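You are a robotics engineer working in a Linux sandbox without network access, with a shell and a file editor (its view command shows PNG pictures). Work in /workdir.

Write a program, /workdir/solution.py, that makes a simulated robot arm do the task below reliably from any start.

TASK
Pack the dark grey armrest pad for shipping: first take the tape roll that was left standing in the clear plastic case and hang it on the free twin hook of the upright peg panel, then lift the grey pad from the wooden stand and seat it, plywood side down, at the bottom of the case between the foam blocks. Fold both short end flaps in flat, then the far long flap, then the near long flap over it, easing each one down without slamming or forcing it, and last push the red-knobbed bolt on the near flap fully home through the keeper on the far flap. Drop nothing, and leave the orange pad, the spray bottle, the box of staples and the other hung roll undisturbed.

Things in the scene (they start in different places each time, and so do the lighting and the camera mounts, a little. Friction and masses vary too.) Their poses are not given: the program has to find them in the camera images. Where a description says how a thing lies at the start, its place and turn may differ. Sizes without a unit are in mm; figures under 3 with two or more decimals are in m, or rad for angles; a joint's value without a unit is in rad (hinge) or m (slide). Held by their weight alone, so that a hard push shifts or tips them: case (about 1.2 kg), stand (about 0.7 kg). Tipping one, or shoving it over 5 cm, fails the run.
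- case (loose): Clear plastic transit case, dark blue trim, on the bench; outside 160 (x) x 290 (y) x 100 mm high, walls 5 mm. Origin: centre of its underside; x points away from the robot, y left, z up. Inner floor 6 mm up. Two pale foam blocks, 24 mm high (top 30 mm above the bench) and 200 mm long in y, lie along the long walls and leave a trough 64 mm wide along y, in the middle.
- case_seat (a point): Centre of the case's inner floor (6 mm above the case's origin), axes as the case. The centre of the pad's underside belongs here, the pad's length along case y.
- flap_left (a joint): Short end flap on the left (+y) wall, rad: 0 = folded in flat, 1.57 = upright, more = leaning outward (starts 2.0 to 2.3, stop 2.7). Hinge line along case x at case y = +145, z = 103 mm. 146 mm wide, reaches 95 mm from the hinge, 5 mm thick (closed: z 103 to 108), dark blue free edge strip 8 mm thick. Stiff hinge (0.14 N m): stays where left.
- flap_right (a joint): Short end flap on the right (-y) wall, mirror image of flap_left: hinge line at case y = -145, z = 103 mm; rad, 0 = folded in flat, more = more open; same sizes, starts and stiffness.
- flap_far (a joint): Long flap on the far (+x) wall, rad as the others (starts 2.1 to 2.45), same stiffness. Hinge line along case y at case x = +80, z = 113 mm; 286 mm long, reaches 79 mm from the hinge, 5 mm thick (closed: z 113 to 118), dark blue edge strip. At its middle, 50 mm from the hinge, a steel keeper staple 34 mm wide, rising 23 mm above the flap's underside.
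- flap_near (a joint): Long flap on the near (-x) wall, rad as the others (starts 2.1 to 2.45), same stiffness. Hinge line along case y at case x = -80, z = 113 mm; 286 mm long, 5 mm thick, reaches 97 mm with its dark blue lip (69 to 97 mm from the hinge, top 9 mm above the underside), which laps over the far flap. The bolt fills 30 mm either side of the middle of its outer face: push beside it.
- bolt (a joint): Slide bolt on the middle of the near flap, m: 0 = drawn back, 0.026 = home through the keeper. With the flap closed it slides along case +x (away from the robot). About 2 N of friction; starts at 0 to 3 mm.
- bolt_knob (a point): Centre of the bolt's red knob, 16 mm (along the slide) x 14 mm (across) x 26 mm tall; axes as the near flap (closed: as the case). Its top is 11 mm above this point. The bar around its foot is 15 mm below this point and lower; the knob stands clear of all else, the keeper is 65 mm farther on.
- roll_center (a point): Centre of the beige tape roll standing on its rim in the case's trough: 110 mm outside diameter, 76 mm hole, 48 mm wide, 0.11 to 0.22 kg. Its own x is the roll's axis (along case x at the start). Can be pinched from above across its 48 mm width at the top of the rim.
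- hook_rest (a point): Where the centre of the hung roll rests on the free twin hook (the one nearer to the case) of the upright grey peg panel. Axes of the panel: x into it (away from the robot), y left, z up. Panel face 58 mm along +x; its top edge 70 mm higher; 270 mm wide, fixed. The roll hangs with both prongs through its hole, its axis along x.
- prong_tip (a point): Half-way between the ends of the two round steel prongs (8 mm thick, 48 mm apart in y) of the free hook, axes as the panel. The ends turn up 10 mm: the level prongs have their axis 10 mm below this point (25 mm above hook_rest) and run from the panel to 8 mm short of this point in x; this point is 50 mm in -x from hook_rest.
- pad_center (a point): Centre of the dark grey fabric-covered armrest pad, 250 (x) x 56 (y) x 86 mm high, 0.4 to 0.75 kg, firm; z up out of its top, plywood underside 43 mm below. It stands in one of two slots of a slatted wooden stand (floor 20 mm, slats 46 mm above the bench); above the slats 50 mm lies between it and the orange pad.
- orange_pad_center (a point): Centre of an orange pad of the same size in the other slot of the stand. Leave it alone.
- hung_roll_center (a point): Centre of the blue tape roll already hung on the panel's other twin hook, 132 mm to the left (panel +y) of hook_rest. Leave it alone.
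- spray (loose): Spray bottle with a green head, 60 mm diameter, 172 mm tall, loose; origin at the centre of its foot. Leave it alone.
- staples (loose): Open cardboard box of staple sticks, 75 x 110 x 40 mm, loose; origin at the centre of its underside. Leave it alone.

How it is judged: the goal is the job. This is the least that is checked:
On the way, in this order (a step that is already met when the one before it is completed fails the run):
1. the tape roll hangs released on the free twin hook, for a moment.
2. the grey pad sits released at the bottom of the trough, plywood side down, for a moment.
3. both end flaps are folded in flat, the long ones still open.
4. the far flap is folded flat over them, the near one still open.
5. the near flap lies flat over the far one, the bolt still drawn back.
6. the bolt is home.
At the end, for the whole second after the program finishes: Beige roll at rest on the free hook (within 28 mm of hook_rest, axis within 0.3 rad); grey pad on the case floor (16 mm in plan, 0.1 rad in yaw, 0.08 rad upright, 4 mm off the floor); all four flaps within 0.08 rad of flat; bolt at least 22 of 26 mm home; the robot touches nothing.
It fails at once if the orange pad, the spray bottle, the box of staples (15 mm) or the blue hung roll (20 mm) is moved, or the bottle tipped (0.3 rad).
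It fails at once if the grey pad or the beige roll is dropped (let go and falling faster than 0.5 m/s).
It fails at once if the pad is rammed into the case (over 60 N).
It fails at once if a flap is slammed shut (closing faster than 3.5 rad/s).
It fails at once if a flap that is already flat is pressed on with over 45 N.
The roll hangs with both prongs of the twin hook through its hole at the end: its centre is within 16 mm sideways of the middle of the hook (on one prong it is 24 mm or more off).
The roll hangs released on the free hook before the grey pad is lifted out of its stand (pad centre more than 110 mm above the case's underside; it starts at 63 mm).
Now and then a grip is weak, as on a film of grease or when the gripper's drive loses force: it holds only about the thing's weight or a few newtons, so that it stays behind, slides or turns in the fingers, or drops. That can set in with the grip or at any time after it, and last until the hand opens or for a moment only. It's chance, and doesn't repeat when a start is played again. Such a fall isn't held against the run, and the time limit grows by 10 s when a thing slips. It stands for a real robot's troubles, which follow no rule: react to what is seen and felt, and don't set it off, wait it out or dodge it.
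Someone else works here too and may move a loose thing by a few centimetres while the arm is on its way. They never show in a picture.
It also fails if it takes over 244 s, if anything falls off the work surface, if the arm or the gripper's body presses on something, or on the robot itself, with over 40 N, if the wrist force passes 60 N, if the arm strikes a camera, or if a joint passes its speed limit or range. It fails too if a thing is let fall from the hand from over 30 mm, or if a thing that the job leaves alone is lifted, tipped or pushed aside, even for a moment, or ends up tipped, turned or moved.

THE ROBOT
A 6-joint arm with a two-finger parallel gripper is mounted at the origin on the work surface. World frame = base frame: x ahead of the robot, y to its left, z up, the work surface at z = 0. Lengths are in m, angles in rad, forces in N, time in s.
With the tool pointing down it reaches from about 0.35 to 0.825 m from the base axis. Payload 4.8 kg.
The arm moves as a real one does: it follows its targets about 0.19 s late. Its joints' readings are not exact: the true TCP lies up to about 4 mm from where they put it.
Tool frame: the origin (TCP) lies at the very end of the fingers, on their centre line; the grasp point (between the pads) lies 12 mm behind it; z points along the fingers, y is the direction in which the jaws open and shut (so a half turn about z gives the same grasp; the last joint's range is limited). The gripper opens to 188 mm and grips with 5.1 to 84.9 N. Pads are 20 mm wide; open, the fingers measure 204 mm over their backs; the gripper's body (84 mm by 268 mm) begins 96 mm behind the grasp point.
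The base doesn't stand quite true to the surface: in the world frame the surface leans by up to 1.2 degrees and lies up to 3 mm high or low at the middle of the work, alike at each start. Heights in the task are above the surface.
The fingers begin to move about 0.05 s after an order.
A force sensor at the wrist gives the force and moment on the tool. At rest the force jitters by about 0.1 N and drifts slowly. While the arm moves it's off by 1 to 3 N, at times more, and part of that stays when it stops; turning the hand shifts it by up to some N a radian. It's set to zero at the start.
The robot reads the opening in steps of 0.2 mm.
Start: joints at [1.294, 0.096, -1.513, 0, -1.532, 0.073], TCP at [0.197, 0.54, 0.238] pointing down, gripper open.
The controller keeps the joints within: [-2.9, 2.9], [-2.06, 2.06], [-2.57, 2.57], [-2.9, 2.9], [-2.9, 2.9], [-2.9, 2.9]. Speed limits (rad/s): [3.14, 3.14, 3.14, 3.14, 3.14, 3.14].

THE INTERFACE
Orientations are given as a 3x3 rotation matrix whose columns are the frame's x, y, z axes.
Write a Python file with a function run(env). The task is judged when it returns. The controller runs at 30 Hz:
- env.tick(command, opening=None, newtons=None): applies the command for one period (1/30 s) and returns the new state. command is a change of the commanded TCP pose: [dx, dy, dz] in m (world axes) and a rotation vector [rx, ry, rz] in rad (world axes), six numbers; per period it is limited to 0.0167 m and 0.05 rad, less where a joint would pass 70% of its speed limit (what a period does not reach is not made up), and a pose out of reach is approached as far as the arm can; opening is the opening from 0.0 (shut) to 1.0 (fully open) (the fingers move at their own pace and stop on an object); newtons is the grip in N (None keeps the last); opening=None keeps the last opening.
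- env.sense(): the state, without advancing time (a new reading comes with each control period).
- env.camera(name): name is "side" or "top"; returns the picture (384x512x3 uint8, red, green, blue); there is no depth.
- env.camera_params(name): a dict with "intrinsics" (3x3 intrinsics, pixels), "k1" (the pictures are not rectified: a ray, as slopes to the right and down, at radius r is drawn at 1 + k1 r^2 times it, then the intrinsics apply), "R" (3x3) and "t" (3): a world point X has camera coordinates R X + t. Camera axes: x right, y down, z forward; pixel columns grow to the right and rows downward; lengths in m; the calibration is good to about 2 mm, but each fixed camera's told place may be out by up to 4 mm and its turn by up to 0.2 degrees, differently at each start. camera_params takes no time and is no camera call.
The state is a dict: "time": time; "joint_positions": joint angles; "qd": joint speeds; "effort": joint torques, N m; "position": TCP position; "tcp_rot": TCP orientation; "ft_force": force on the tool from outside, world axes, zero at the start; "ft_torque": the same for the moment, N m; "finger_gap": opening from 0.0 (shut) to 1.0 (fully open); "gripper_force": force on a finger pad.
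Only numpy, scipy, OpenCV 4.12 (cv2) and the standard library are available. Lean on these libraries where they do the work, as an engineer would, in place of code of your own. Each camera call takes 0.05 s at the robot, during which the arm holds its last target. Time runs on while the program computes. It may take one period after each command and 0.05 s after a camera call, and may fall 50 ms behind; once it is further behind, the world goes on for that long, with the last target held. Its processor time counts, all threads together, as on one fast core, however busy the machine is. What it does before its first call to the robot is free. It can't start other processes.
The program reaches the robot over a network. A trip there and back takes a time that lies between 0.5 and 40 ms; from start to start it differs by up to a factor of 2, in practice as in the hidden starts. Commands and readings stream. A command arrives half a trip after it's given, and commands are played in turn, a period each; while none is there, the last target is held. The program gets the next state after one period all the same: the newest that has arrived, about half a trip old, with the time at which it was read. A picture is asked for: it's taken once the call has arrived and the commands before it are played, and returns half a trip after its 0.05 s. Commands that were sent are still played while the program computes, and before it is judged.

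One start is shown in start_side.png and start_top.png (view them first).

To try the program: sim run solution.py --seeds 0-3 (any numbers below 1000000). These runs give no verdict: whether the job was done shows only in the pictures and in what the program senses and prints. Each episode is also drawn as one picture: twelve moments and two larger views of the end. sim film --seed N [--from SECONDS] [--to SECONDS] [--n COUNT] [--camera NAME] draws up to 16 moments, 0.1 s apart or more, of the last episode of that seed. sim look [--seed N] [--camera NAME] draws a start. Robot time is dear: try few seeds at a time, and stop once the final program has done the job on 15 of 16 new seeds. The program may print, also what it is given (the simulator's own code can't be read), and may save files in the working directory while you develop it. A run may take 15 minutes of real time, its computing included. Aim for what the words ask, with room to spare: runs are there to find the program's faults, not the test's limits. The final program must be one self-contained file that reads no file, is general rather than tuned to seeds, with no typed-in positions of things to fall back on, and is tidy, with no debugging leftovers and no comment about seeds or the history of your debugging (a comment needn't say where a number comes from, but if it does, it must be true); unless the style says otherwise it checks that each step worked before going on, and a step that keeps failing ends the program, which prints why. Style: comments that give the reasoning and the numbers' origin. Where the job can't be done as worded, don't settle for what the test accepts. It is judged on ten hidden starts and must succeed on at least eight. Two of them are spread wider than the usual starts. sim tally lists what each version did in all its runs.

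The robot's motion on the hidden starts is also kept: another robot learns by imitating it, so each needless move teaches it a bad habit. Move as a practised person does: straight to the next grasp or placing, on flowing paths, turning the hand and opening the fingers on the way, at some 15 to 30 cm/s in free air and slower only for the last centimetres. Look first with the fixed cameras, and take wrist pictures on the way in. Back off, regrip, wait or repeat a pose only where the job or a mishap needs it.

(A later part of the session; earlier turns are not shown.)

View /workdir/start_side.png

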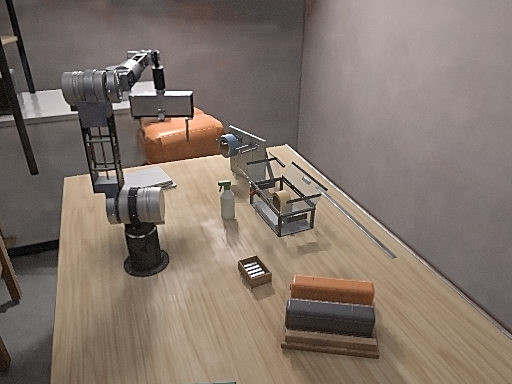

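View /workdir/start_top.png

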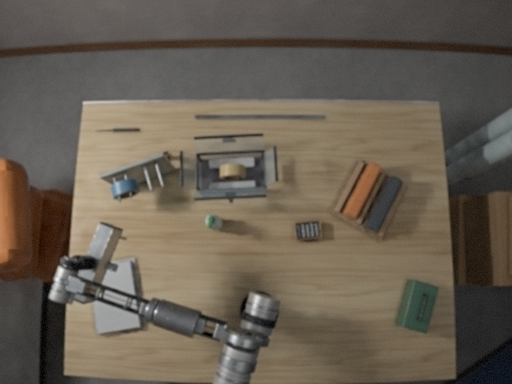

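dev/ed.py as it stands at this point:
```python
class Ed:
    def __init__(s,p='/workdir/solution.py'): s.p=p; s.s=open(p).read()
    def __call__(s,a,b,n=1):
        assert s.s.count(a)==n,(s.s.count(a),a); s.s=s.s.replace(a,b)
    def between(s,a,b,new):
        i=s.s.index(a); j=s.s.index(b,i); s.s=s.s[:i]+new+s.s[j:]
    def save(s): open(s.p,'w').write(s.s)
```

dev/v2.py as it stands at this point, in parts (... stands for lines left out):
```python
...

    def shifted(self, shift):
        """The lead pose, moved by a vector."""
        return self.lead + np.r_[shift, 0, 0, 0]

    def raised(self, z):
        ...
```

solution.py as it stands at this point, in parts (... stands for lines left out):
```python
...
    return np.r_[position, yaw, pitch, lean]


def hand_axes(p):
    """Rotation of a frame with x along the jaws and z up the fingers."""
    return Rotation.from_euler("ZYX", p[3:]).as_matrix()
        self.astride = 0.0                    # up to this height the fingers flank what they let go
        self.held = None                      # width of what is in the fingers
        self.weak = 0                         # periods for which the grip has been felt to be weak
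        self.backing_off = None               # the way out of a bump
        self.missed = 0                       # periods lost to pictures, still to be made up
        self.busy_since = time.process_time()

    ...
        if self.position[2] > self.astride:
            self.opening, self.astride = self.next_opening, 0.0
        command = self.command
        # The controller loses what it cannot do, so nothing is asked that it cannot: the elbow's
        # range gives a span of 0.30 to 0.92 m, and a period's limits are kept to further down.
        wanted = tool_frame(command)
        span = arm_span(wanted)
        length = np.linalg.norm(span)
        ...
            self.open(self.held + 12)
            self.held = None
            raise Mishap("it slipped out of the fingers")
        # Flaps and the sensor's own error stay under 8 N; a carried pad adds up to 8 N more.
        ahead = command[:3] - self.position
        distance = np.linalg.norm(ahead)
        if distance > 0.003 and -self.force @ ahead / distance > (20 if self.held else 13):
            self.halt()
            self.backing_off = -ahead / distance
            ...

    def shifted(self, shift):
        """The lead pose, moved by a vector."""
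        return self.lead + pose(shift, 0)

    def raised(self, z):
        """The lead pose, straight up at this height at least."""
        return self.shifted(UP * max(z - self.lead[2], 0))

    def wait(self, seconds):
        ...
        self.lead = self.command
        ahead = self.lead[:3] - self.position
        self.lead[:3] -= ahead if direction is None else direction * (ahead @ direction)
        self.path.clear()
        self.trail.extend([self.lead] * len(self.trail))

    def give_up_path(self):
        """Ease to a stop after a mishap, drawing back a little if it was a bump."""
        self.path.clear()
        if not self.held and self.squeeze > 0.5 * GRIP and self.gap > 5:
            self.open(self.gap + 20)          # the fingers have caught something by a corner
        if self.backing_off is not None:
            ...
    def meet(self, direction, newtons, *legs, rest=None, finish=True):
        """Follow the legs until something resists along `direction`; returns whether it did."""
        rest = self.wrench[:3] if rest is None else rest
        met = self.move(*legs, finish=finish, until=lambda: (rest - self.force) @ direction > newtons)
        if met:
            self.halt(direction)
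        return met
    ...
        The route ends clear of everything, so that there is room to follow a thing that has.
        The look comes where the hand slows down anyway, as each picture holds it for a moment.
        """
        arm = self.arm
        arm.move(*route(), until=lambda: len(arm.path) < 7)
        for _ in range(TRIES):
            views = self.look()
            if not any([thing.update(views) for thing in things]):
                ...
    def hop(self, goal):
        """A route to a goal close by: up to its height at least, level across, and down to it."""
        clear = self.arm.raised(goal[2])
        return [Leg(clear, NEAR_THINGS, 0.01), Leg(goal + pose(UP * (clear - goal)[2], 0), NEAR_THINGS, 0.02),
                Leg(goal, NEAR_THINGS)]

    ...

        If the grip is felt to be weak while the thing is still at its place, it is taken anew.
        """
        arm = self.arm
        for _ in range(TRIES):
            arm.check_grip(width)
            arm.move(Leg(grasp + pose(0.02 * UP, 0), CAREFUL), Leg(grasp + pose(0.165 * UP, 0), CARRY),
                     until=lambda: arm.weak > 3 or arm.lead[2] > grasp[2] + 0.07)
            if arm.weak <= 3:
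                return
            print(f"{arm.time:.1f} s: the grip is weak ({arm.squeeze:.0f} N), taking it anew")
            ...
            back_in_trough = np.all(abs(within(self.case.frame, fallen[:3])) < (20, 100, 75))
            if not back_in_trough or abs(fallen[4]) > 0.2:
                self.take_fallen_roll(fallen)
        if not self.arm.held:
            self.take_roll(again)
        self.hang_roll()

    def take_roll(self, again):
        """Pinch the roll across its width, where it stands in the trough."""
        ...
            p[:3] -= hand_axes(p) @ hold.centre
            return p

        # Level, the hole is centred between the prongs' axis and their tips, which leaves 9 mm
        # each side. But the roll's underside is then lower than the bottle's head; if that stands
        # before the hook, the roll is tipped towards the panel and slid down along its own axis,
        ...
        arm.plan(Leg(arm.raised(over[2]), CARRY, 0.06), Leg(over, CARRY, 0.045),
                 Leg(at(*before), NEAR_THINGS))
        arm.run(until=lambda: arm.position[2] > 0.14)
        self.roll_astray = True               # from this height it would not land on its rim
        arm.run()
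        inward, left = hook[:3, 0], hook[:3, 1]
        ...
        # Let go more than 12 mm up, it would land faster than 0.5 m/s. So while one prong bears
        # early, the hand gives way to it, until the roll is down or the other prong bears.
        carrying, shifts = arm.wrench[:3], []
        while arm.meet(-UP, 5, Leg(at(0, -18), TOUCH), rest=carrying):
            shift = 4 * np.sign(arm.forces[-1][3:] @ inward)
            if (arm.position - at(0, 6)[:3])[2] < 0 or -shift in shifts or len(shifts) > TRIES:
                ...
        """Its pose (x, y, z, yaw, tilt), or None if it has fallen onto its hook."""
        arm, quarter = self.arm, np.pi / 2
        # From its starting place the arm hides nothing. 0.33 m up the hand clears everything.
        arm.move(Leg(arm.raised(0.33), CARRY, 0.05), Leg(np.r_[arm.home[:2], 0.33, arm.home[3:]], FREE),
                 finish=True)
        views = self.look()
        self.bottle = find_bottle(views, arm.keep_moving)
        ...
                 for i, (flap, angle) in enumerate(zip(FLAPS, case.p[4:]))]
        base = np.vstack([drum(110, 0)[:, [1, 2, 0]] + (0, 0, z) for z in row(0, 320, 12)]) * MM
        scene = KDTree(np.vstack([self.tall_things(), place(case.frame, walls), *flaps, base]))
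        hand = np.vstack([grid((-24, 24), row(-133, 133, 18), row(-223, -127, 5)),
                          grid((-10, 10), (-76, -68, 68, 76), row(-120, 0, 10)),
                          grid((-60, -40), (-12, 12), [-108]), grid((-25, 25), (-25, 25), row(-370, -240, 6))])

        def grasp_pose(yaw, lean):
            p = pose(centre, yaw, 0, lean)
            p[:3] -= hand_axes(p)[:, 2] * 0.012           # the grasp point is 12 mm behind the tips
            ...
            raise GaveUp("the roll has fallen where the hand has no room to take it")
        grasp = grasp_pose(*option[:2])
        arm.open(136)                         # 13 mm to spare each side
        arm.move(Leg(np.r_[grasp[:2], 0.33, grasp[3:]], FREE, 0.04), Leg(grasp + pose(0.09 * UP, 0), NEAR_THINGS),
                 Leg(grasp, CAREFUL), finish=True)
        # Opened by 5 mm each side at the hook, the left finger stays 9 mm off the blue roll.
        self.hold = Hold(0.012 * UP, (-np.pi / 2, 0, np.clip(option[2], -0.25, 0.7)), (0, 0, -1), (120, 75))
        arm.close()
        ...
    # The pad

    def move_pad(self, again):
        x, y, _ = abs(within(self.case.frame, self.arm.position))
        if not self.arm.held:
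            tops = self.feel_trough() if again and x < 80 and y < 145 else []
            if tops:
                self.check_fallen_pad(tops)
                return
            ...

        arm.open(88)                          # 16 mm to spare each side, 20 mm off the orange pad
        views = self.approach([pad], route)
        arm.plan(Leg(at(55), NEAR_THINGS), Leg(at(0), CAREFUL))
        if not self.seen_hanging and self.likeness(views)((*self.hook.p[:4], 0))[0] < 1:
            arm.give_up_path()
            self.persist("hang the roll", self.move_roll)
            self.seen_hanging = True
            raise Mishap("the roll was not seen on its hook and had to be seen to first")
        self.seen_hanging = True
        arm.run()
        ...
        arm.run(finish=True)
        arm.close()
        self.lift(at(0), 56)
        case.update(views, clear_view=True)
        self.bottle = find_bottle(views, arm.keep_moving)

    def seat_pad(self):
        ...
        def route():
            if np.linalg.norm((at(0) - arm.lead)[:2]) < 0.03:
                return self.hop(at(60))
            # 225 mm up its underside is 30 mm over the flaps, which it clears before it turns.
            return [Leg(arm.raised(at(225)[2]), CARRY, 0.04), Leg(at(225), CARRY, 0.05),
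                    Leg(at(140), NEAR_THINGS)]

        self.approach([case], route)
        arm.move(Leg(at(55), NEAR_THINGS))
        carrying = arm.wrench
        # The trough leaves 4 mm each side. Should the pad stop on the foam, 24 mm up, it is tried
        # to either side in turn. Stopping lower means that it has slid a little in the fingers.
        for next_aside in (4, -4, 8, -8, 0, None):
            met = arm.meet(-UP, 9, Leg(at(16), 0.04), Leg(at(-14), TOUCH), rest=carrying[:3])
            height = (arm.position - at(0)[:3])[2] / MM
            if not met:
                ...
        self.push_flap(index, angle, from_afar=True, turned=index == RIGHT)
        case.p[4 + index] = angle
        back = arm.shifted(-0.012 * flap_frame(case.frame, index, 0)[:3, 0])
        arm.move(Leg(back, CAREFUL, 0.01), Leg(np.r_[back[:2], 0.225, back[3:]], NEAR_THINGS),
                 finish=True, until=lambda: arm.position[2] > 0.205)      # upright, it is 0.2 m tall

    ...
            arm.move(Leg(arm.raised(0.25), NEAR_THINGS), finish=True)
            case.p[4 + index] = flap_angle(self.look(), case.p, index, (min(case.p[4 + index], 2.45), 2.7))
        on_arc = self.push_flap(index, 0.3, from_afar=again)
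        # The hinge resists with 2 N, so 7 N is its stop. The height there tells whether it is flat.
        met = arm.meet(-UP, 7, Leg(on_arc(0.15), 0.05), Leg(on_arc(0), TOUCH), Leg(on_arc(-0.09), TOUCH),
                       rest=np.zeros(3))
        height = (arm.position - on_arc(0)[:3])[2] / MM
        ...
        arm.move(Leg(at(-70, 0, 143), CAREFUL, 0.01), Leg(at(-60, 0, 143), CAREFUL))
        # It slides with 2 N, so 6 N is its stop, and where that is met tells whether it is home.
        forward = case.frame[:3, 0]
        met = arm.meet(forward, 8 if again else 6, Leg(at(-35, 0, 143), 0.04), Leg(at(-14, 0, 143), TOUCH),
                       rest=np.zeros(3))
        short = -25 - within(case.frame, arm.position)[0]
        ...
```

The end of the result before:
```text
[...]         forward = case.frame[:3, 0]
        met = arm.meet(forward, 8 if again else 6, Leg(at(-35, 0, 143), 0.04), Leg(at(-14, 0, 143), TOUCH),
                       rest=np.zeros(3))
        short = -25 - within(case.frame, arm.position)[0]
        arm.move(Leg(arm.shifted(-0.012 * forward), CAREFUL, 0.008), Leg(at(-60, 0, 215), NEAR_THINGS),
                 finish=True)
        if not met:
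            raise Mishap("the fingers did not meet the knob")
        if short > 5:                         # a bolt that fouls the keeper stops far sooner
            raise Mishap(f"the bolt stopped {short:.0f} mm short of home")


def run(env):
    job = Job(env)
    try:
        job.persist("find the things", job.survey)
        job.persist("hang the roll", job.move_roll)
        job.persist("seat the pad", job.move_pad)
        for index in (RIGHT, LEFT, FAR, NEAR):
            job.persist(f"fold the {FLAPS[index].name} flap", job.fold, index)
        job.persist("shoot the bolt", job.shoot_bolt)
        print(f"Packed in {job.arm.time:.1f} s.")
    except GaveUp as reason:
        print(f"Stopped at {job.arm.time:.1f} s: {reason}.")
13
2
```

```bash
cd /workdir/dev; python3 - <<'E'
from ed import Ed
e=Ed()
e('''        self.backing_off = None               # the way out of a bump
''','''        self.feeling = False                  # whether a contact is expected
        self.backing_off = None               # the way out of a bump
''')
e('''        # Flaps and the sensor's own error stay under 8 N; a carried pad adds up to 8 N more.
''','''        # Flaps and the sensor's own error stay under 8 N; a carried pad adds up to 8 N more, and
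        # so can an expected contact within the period in which it is noticed.
''')
e("(20 if self.held else 13)","(20 if self.held or self.feeling else 13)")
e('''        met = self.move(*legs, finish=finish, until=lambda: (rest - self.force) @ direction > newtons)
''','''        self.feeling = True
        met = self.move(*legs, finish=finish, until=lambda: (rest - self.force) @ direction > newtons)
        self.feeling = False
''')
e('''        self.path.clear()
        if not self.held and self.squeeze''','''        self.path.clear()
        self.feeling = False
        if not self.held and self.squeeze''')
e('''        # The hinge resists with 2 N, so 7 N is its stop. The height there tells whether it is flat.
        met = arm.meet(-UP, 7,''','''        # Hinge and rubbing were felt to resist with up to 6.5 N, so 9 N is the flap's stop, and the
        # height there tells whether it is flat.
        met = arm.meet(-UP, 9,''')
e("# 225 mm up its underside is 30 mm over the flaps, which it clears before it turns.","# 225 mm up, its underside is 30 mm over the flaps.")
e("it would not land on its rim","it may not land on its rim")
e("the roll was not seen on its hook and had to be seen to first","the roll was not seen on its hook, so that came first")
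e('''        # The controller loses what it cannot do, so nothing is asked that it cannot: the elbow's
        # range gives a span of 0.30 to 0.92 m, and a period's limits are kept to further down.
''','''        # The controller loses whatever is out of reach or over a period's limits, so none of that
        # is asked of it. The elbow's range puts the wrist 0.30 to 0.92 m from the shoulder.
''')
e('''                          grid((-60, -40), (-12, 12), [-108]), grid((-25, 25), (-25, 25), row(-370, -240, 6))])
''','''                          grid((-60, -40), (-12, 12), [-108]),
                          grid((-25, 25), (-25, 25), row(-370, -240, 6))])
''')
e('''        hand = np.vstack([grid((-24, 24), row(-133''','''        # Housing, open fingers, bracket and wrist, in the tool frame.
        hand = np.vstack([grid((-24, 24), row(-133''')
e('''        arm.move(Leg(np.r_[grasp[:2], 0.33, grasp[3:]], FREE, 0.04), Leg(grasp + pose(0.09 * UP, 0), NEAR_THINGS),
                 Leg(grasp, CAREFUL), finish=True)
''','''        arm.move(Leg(at_height(grasp, 0.33), FREE, 0.04), Leg(at_height(grasp, grasp[2] + 0.09), NEAR_THINGS),
                 Leg(grasp, CAREFUL), finish=True)
''')
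e('''def hand_axes(p):''','''def at_height(p, z):
    """The same hand pose, straight above or below."""
    return np.r_[p[:2], z, p[3:]]


def hand_axes(p):''')
e("return self.shifted(UP * max(z - self.lead[2], 0))","return at_height(self.lead, max(z, self.lead[2]))")
e("self.lead + pose(shift, 0)","self.lead + np.r_[shift, 0, 0, 0]")
e("Leg(goal + pose(UP * (clear - goal)[2], 0), NEAR_THINGS, 0.02)","Leg(at_height(goal, clear[2]), NEAR_THINGS, 0.02)")
e('''            arm.move(Leg(grasp + pose(0.02 * UP, 0), CAREFUL), Leg(grasp + pose(0.165 * UP, 0), CARRY),
                     until=lambda: arm.weak > 3 or arm.lead[2] > grasp[2] + 0.07)
''','''            # By the time the lead point is 70 mm up, the hand itself has risen about a centimetre.
            arm.move(Leg(at_height(grasp, z + 0.02), CAREFUL), Leg(at_height(grasp, z + 0.165), CARRY),
                     until=lambda: arm.weak > 3 or arm.lead[2] > z + 0.07)
''')
e('''        arm = self.arm
        for _ in range(TRIES):
            arm.check_grip''','''        arm, z = self.arm, grasp[2]
        for _ in range(TRIES):
            arm.check_grip''')
e('''Leg(np.r_[arm.home[:2], 0.33, arm.home[3:]], FREE),
                 finish=True)''','''Leg(at_height(arm.home, 0.33), FREE), finish=True)''')
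e("Leg(np.r_[back[:2], 0.225, back[3:]], NEAR_THINGS)","Leg(at_height(back, 0.225), NEAR_THINGS)")
e('''        x, y, _ = abs(within(self.case.frame, self.arm.position))
        if not self.arm.held:
            tops = self.feel_trough() if again and x < 80 and y < 145 else []
''','''        if not self.arm.held:
            over_case = np.all(abs(within(self.case.frame, self.arm.position))[:2] < (80, 145))
            tops = self.feel_trough() if again and over_case else []
''')
e("        carrying = arm.wrench\n","        carrying = arm.wrench[:3]\n"); e("rest=carrying[:3])","rest=carrying)")
e('''        arm.plan(Leg(at(55), NEAR_THINGS), Leg(at(0), CAREFUL))
        if not self.seen''','''        arm.plan(Leg(at(55), NEAR_THINGS), Leg(at(0), CAREFUL))
        # The roll must hang before the pad is lifted, and from here the arm does not hide the hook.
        if not self.seen''')
e('''        case.update(views, clear_view=True)
''','''        case.update(views, clear_view=True)   # the best view of it before the pad goes in
''')
e("8 if again else 6","6")
e('''        # Level, the hole is centred''','''        # Level, the hole is centred''')
e.save()
E
cd ..; sed -n 1,60p solution.py; sed -n 236,345p solution.py; sed -n 525,680p solution.py; awk 'length>110' solution.py
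```

```text
"""Pack the grey armrest pad: hang the tape roll, seat the pad, fold four flaps, shoot the bolt.

Seeing. Each thing has a small model: lines and outlines that show as dark ridges or as steps of
colour. A vote over the bench finds it roughly, then the model is fitted to both pictures to a
fraction of a pixel. The cameras' told poses are out by more than the pad's play in the trough, so
they are corrected on the gripper's housing whenever the hand has to stand still anyway.

Moving. A lead point runs along straight legs and the commanded pose is a moving average of it,
which rounds the corners and eases the starts and stops. Every contact is ended by force.

All poses are in the bench frame (the base frame, levelled to the bench), in m and rad. Shapes of
things are written in mm, as the task gives them.
"""
import time
from collections import deque, namedtuple
from functools import cached_property
from itertools import product

import cv2
import numpy as np
from scipy.ndimage import gaussian_filter1d
from scipy.optimize import differential_evolution
from scipy.spatial import KDTree
from scipy.spatial.transform import Rotation

MM = 1e-3
PERIOD = 1 / 30


# ------------------------------------------------------------------------------------ geometry

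def frame(position=(0, 0, 0), rotvec=(0, 0, 0)):
    T = np.eye(4)
    T[:3, :3] = cv2.Rodrigues(np.array(rotvec, float))[0]
    T[:3, 3] = position
    return T


def upright(p):
    """Frame of a thing that stands at p = (x, y, z, yaw, ...)."""
    return frame(p[:3], (0, 0, p[3]))


def apply(T, points):
    return np.asarray(points) @ T[:3, :3].T + T[:3, 3]


def place(T, points):
    """Points given in mm in the frame T, in the bench frame."""
    return apply(T, np.asarray(points) * MM)


def within(T, points):
    """Points of the bench frame, in mm in the frame T."""
    return apply(np.linalg.inv(T), points) / MM


def row(a, b, n):
    return np.linspace(a, b, n)

    points = row(a, b, max(1, round(np.linalg.norm(np.subtract(b, a)) / length)) + 1)
    return Mark(part, points[:-1], points[1:], channel, kind)


def step(a, b, towards, T, camera, channel, part=0, length=12):
    """A line across which the channel rises in the direction `towards`."""
    start, end, beside = camera.project(place(T, [a, b, np.add(a, towards)]))
    along, out = end - start, beside - start
    return line(a, b, channel, "rise" if along[1] * out[0] > along[0] * out[1] else "fall",
                part, length)


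def outline(cloud, T, camera, channel, kind, part=0, keep=None):
    """The silhouette of a convex thing; "rise" means that the channel is higher outside."""
    pixels = camera.project(place(T, cloud))
    hull = cv2.convexHull(pixels.astype(np.float32), returnPoints=False)[:, 0]
    hull = np.r_[hull, hull[0]]
    way = np.r_[0, np.cumsum(np.linalg.norm(np.diff(pixels[hull], axis=0), axis=1))]
    marks = row(0, way[-1], int(way[-1] / 3.5) + 1)
    points = np.stack([np.interp(marks, way, c) for c in cloud[hull].T], axis=1)
    a, b = points[:-1], points[1:]
    wanted = slice(None) if keep is None else keep((a + b) / 2)
    return Mark(part, a[wanted], b[wanted], channel, kind)


def locate(view, mark, T, shift, reach):
    """Search across each segment for its feature, within `reach` pixels.

    Returns the normals, how far along them the features lie, how clear they are (0 to 1) and
    which segments can be seen at all.
    """
    a, b = view.camera.project(place(T, np.array([mark.a, mark.b]))) + shift
    along, middle = b - a, (a + b) / 2
    normal = along[:, ::-1] * (1, -1) / (np.linalg.norm(along, axis=1, keepdims=True) + 1e-9)
    h = 0.5
    s = np.arange(-reach - 4.5, reach + 4.51, h)
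    strip = (middle[:, None, None] + along[:, None, None] * row(-1 / 3, 1 / 3, 3)[:, None, None]
             + normal[:, None, None] * s[:, None])
    profile = sample(getattr(view, mark.channel), strip).mean(axis=1)
    soft = 1.4 if mark.channel in ("warm", "tint") else 1      # colour is blurred more than light
    if mark.kind in ("dark", "bright"):
        width = 1.2 * soft / h
        response = 2 * width ** 2 * gaussian_filter1d(profile, width, order=2)
    else:
        width = 0.8 * soft / h
        response = 2.5 * width * gaussian_filter1d(profile, width, order=1)
    response = {"bright": -response, "fall": -response, "edge": abs(response)}.get(mark.kind, response)
    s, response = s[8:-8], response[:, 8:-8]
    inner = response[:, 1:-1]
    peaks = inner * ((inner >= response[:, :-2]) & (inner > response[:, 2:]))
    best = (peaks * np.exp(-0.5 * (s[1:-1] / reach) ** 2)).argmax(axis=1)
    i = np.arange(len(best))
    low, top, high = (response[i, best + k] for k in range(3))
    offset = s[best + 1] + h / 2 * np.clip((low - high) / (low - 2 * top + high - 1e-9), -1, 1)
    seen = sample(view.hidden, middle) == 0
    # Noise and wood grain respond with up to about 0.03; five times that counts in full.
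    return normal, offset, np.clip((peaks[i, best] - 0.03) / 0.12, 0, 1) * seen, seen


def fit(parts, marks, start, spread, views, pause, floating=True):
    """Fit a model to the views by repeated search and robust least squares.

    parts(p) gives the frames of its parts and marks(frames, camera) what a camera sees of them;
    `spread` is how far p may be from `start`. If `floating`, each picture may shift as a whole by
    as much as its camera is in doubt, so that the two are averaged instead of fighting. The
    quality is the share of the visible marks that were found where the fitted model puts them.
    """
    n = len(start)
    prior = np.r_[start, np.zeros(2 * len(views))]
    stiffness = np.diag(np.r_[np.asarray(spread, float) ** -2, np.full(2 * len(views), 1e6)])
    if floating:
        for k, view in enumerate(views):
            block = slice(n + 2 * k, n + 2 * k + 2)
            doubt = view.camera.doubt(parts(prior[:n])[0][:3, 3]) + 0.1 ** 2 * np.eye(2)
            stiffness[block, block] = np.linalg.inv(doubt)
    p = prior.copy()
    for reach in (3, 2, 1.5):                 # pixels
        frames = np.array(parts(p[:n]))
        nudged = np.array([parts(p[:n] + e) for e in 1e-4 * np.eye(n)])
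        rows = []
        for k, view in enumerate(views):
            block = slice(n + 2 * k, n + 2 * k + 2)
            for mark in marks(frames, view.camera):
                if not len(mark.a):
                    continue
                normal, *found = locate(view, mark, frames[mark.part], p[block], reach)
                middle, T = (mark.a + mark.b) / 2 * MM, nudged[:, mark.part]
                moved = view.camera.project(middle @ T[:, :3, :3].swapaxes(1, 2) + T[:, None, :3, 3])
                moved -= view.camera.project(apply(frames[mark.part], middle))
                J = np.zeros((len(middle), len(p)))
                J[:, :n], J[:, block] = (moved * normal).sum(-1).T / 1e-4, normal
                rows.append((J, *found))
        J, offset, clear, seen = map(np.concatenate, zip(*rows))
        change = np.zeros(len(p))
        for tolerance in np.geomspace(1.5 * reach, 0.7 * reach, 5):
            # A good feature is placed to about half a pixel.
            weight = clear / (1 + ((offset - J @ change) / tolerance) ** 2) ** 2 / 0.5 ** 2
            normal_matrix = J.T @ (J * weight[:, None]) + stiffness
            change = np.linalg.solve(normal_matrix, J.T @ (weight * offset) + stiffness @ (prior - p))
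        p += change
        pause()
    quality = (clear * (abs(offset - J @ change) < 0.8)).sum() / max(seen.sum(), 8)
    return Fit(p[:n], quality, np.linalg.inv(normal_matrix)[:n, :n])


def vote(cues, yaws, centre, extent, pause, cell=0.005):
    """Rough (x, y, yaw) of a thing within `extent` of `centre`.

    A cue is (view, map, height, points, weight): the map should be high at those points (mm, in
    the thing's plan) at that height. Each map is redrawn as a plan of its plane, where shifting

    def agreement(y):
        T = upright(standing(y))
        pause()
        return sum(locate(view, mark, T, 0, 1)[2].sum()
                   for view in views for mark in roll_marks([T], view.camera))

    return standing(max(np.arange(-84, 85, 6), key=agreement))


def pad_marks(frames, camera):
    """The dark grey pad's outline above the slats: what is round it is lighter and warmer."""
    return [outline(PAD, frames[0], camera, channel, "rise", keep=lambda X: X[:, 2] > -12)
            for channel in ("tint", "light")]


def guess_pad(views, last, pause):
    """The grey pad in the stand as (x, y, z, yaw): a grey bar with none beside it."""
    top, side = views
    lengthwise, ends = row(-115, 115, 9), grid((-145, 145), (-20, 0, 20))
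    grey = top.cue(np.clip(1 - top.warm, 0, 0.8) * np.clip((1.1 - top.light) / 0.3, 0, 1) - 0.3)
    cues = [(top, grey, 90, grid(lengthwise, (-20, 0, 20)), 1),
            (top, grey, 90, np.vstack([grid(lengthwise, (-50, 50)), ends]), -0.7)]
    # From the side its top can glare, so only colour counts, and its own flank hides one side.
    grey = side.cue(np.clip(1 - side.warm, 0, 0.7) - 0.3)
    cues += [(side, grey, 100, grid(lengthwise, (-20, 0, 15)), 1),
             (side, grey, 100, grid(lengthwise, [50]), -0.4), (side, grey, 100, ends, -0.3)]
    if last is None:
        x, y, yaw = vote(cues, np.arange(-1.0, 1.01, 0.06), (0.5, -0.47), (0.28, 0.27), pause)
    else:
        x, y, yaw = vote(cues, last[3] + np.arange(-0.36, 0.37, 0.04), last[:2], (0.07, 0.07), pause)
    return np.array([x, y, 0.063, yaw])


def find_bottle(views, pause):
    """The spray bottle's head, the only green thing between the robot and the case."""
    cues = [(view, view.cue(np.clip(view.green - 0.04, 0, 0.1)), 160, grid((-4, 0, 4), (-4, 0, 4)), 1)
            for view in views]
    x, y, _ = vote(cues, [0], (0.42, 0.15), (0.2, 0.3), pause, cell=0.004)
    return np.array([x, y, 0])


def roll_likeness(views, first_views, stood, pause):
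    """A score for poses (x, y, z, yaw, tilt) of the beige roll once it has left where it stood.

    It is the colour of the wood, so it is told by its outline, by its dark hole and by having not
    been there in the first pictures. It scores 2 to 3.5 in plain view and an empty hook under 0.7.
    """
    ring, axis = drum(1, 0)[:36:2], np.array([1.0, 0, 0])
    # Pieces of edge, round the two rims and along the tread: their middle, half their extent and
    # the faces that meet there. A piece is on the outline if just one of these faces the camera.
    pieces = []
    for n, t, end in ((n, np.cross(axis, n), end) for n in ring for end in (-axis, axis)):
        pieces += [(55 * n + 24 * end, 9.6 * t, n, end),
                   (55 * n + 12 * end, 12 * axis, n - 0.176 * t, n + 0.176 * t)]     # 10 degrees
    middle, half, *faces = map(np.array, zip(*pieces))
    maps = []
    for view, first in zip(views, first_views):
        new = np.maximum(abs(view.log - first.log) / 0.25, abs(view.warm - first.warm) / 0.4)
        new = np.maximum(np.clip(cv2.GaussianBlur(new, (0, 0), 1) * 1.5 - 0.4, 0, 1), first.hidden)
        old_place = view.camera.project(place(stood, 1.1 * ROLL)).astype(np.int32)
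        cv2.fillConvexPoly(new, cv2.convexHull(old_place), 1)
        beige = np.clip((view.warm - 0.3) / 0.5, 0, 1) * np.clip((2.3 - view.warm) / 0.4, 0, 1)
        maps.append((view.camera, view.cue(beige * (0.3 + 0.7 * new) - 0.3, 0.7),
                     cv2.GaussianBlur(view.log, (0, 0), 0.7),
                     view.cue(cv2.dilate(new, np.ones((5, 5))), 0.7)))
        pause()

    def score(poses):
        poses = np.atleast_2d(poses)
        turn = Rotation.from_euler("ZY", poses[:, 3:]).as_matrix().swapaxes(1, 2) * MM
        centre, total = poses[:, None, :3], 0
        for camera, beige, log, new in maps:
            eye = (camera.eye - centre) @ turn.swapaxes(1, 2)
            front = 24 * np.sign(eye) * axis
            a, b, body, face, hole = (camera.project(points @ turn + centre) for points in (
                middle - half, middle + half, drum(42, 15)[::4], front + 46 * ring, front + 29 * ring))
            at, length = (a + b) / 2, np.linalg.norm(b - a, axis=-1)
            out = (b - a)[..., ::-1] * (1.5, -1.5) / (length[..., None] + 1e-6)
            out *= np.sign(((at - camera.project(centre)) * out).sum(-1, keepdims=True))
            length *= (eye * faces[0]).sum(-1) * (eye * faces[1]).sum(-1) < 0
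            contrast = np.minimum(abs(sample(log, at - out) - sample(log, at + out)) / 0.25, 1)
            edge = (sample(beige, at - out) - sample(beige, at + out)) / 2 + sample(new, at) * contrast
            darker = np.clip((sample(log, face) - sample(log, hole)) / 0.35, -0.5, 1) * sample(new, face)
            total += np.average(edge, 1, length) + 0.5 * sample(beige, body).mean(1) + 0.7 * darker.mean(1)
        return total

    return score


def best_pose(score, centre, extent):
    """The highest score within `extent` of `centre`, and the pose that has it."""
    found = differential_evolution(
        lambda poses: -score(poses.T), np.c_[np.subtract(centre, extent), np.add(centre, extent)],
        strategy="randtobest1bin", popsize=60, maxiter=60, tol=0.004, mutation=(0.3, 0.8),
        recombination=0.8, polish=False, vectorized=True, updating="deferred", rng=0)
    return -found.fun, found.x


# spread: how far a fit may move each number from its guess (heights on the bench are known).
Model = namedtuple("Model", "name parts marks spread")
CASE = Model("case", case_parts, case_marks, [0.01, 0.01, 1e-4, 0.05] + [0.03] * 4)
HOOK = Model("hook", hook_parts, hook_marks, [0.02, 0.02, 0.0015, 0.1, 0.005])
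BEIGE_ROLL = Model("beige roll", lambda p: [upright(p)], roll_marks, [0.003, 0.01, 1e-4, 0.02])
GREY_PAD = Model("grey pad", lambda p: [upright(p)], pad_marks, [0.02, 0.02, 1e-4, 0.1])


class Mishap(Exception):
    """A step went wrong in a way that another try may mend."""


class Thing:
    """Where a thing is (p), and the pictures in which that was measured."""

    def __init__(self, model, guess, views, pause):
        self.model, self.guess, self.pause = model, guess, pause
        self.p = self.views = None
        self.update(views)

    @property
    def frame(self):
        return upright(self.p)

    def fit(self, views, start):
        model = self.model
        return fit(model.parts, model.marks, start, model.spread, views, self.pause)

    def update(self, views, clear_view=False):
        """Look whether it has been moved. A clear view of it is adopted in any case.

        A look past the arm can be out by 10 mm, while a move is one of centimetres, so a smaller
        change is ignored. A turn counts by how far it moves a point 10 cm out.
        """
        best, moved = self.fit(views, self.guess(views, self.p, self.pause)), True
        if self.p is not None:
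            stayed = self.fit(views, self.p)
            best = best if best.quality > stayed.quality + 0.05 else stayed
            moved = np.linalg.norm((best.p - self.p)[:4] * (1, 1, 0, 0.1)) > 0.013
        if best.quality < 0.4:                # a right fit finds over half of the marks in view
            raise Mishap(f"the {self.model.name} cannot be made out in the pictures")
        if moved or clear_view:
            self.p, self.views = best.p, views
        return moved

    def remeasure(self):
        """Measure it again in the same pictures, once the cameras are better known."""
        self.p = self.fit(self.views, self.p).p


# ----------------------------------------------------------------------------------------- arm

UP = np.array([0.0, 0, 1])
FREE, CARRY, NEAR_THINGS, CAREFUL, TOUCH = 0.28, 0.24, 0.14, 0.07, 0.025      # m/s
TURN_RATE = 1.0                               # rad/s; a period allows 1.5
FULL_OPENING = 188                            # mm
GRIP = 60                                     # N: ample for 7 N of pad, and both things are firm
```

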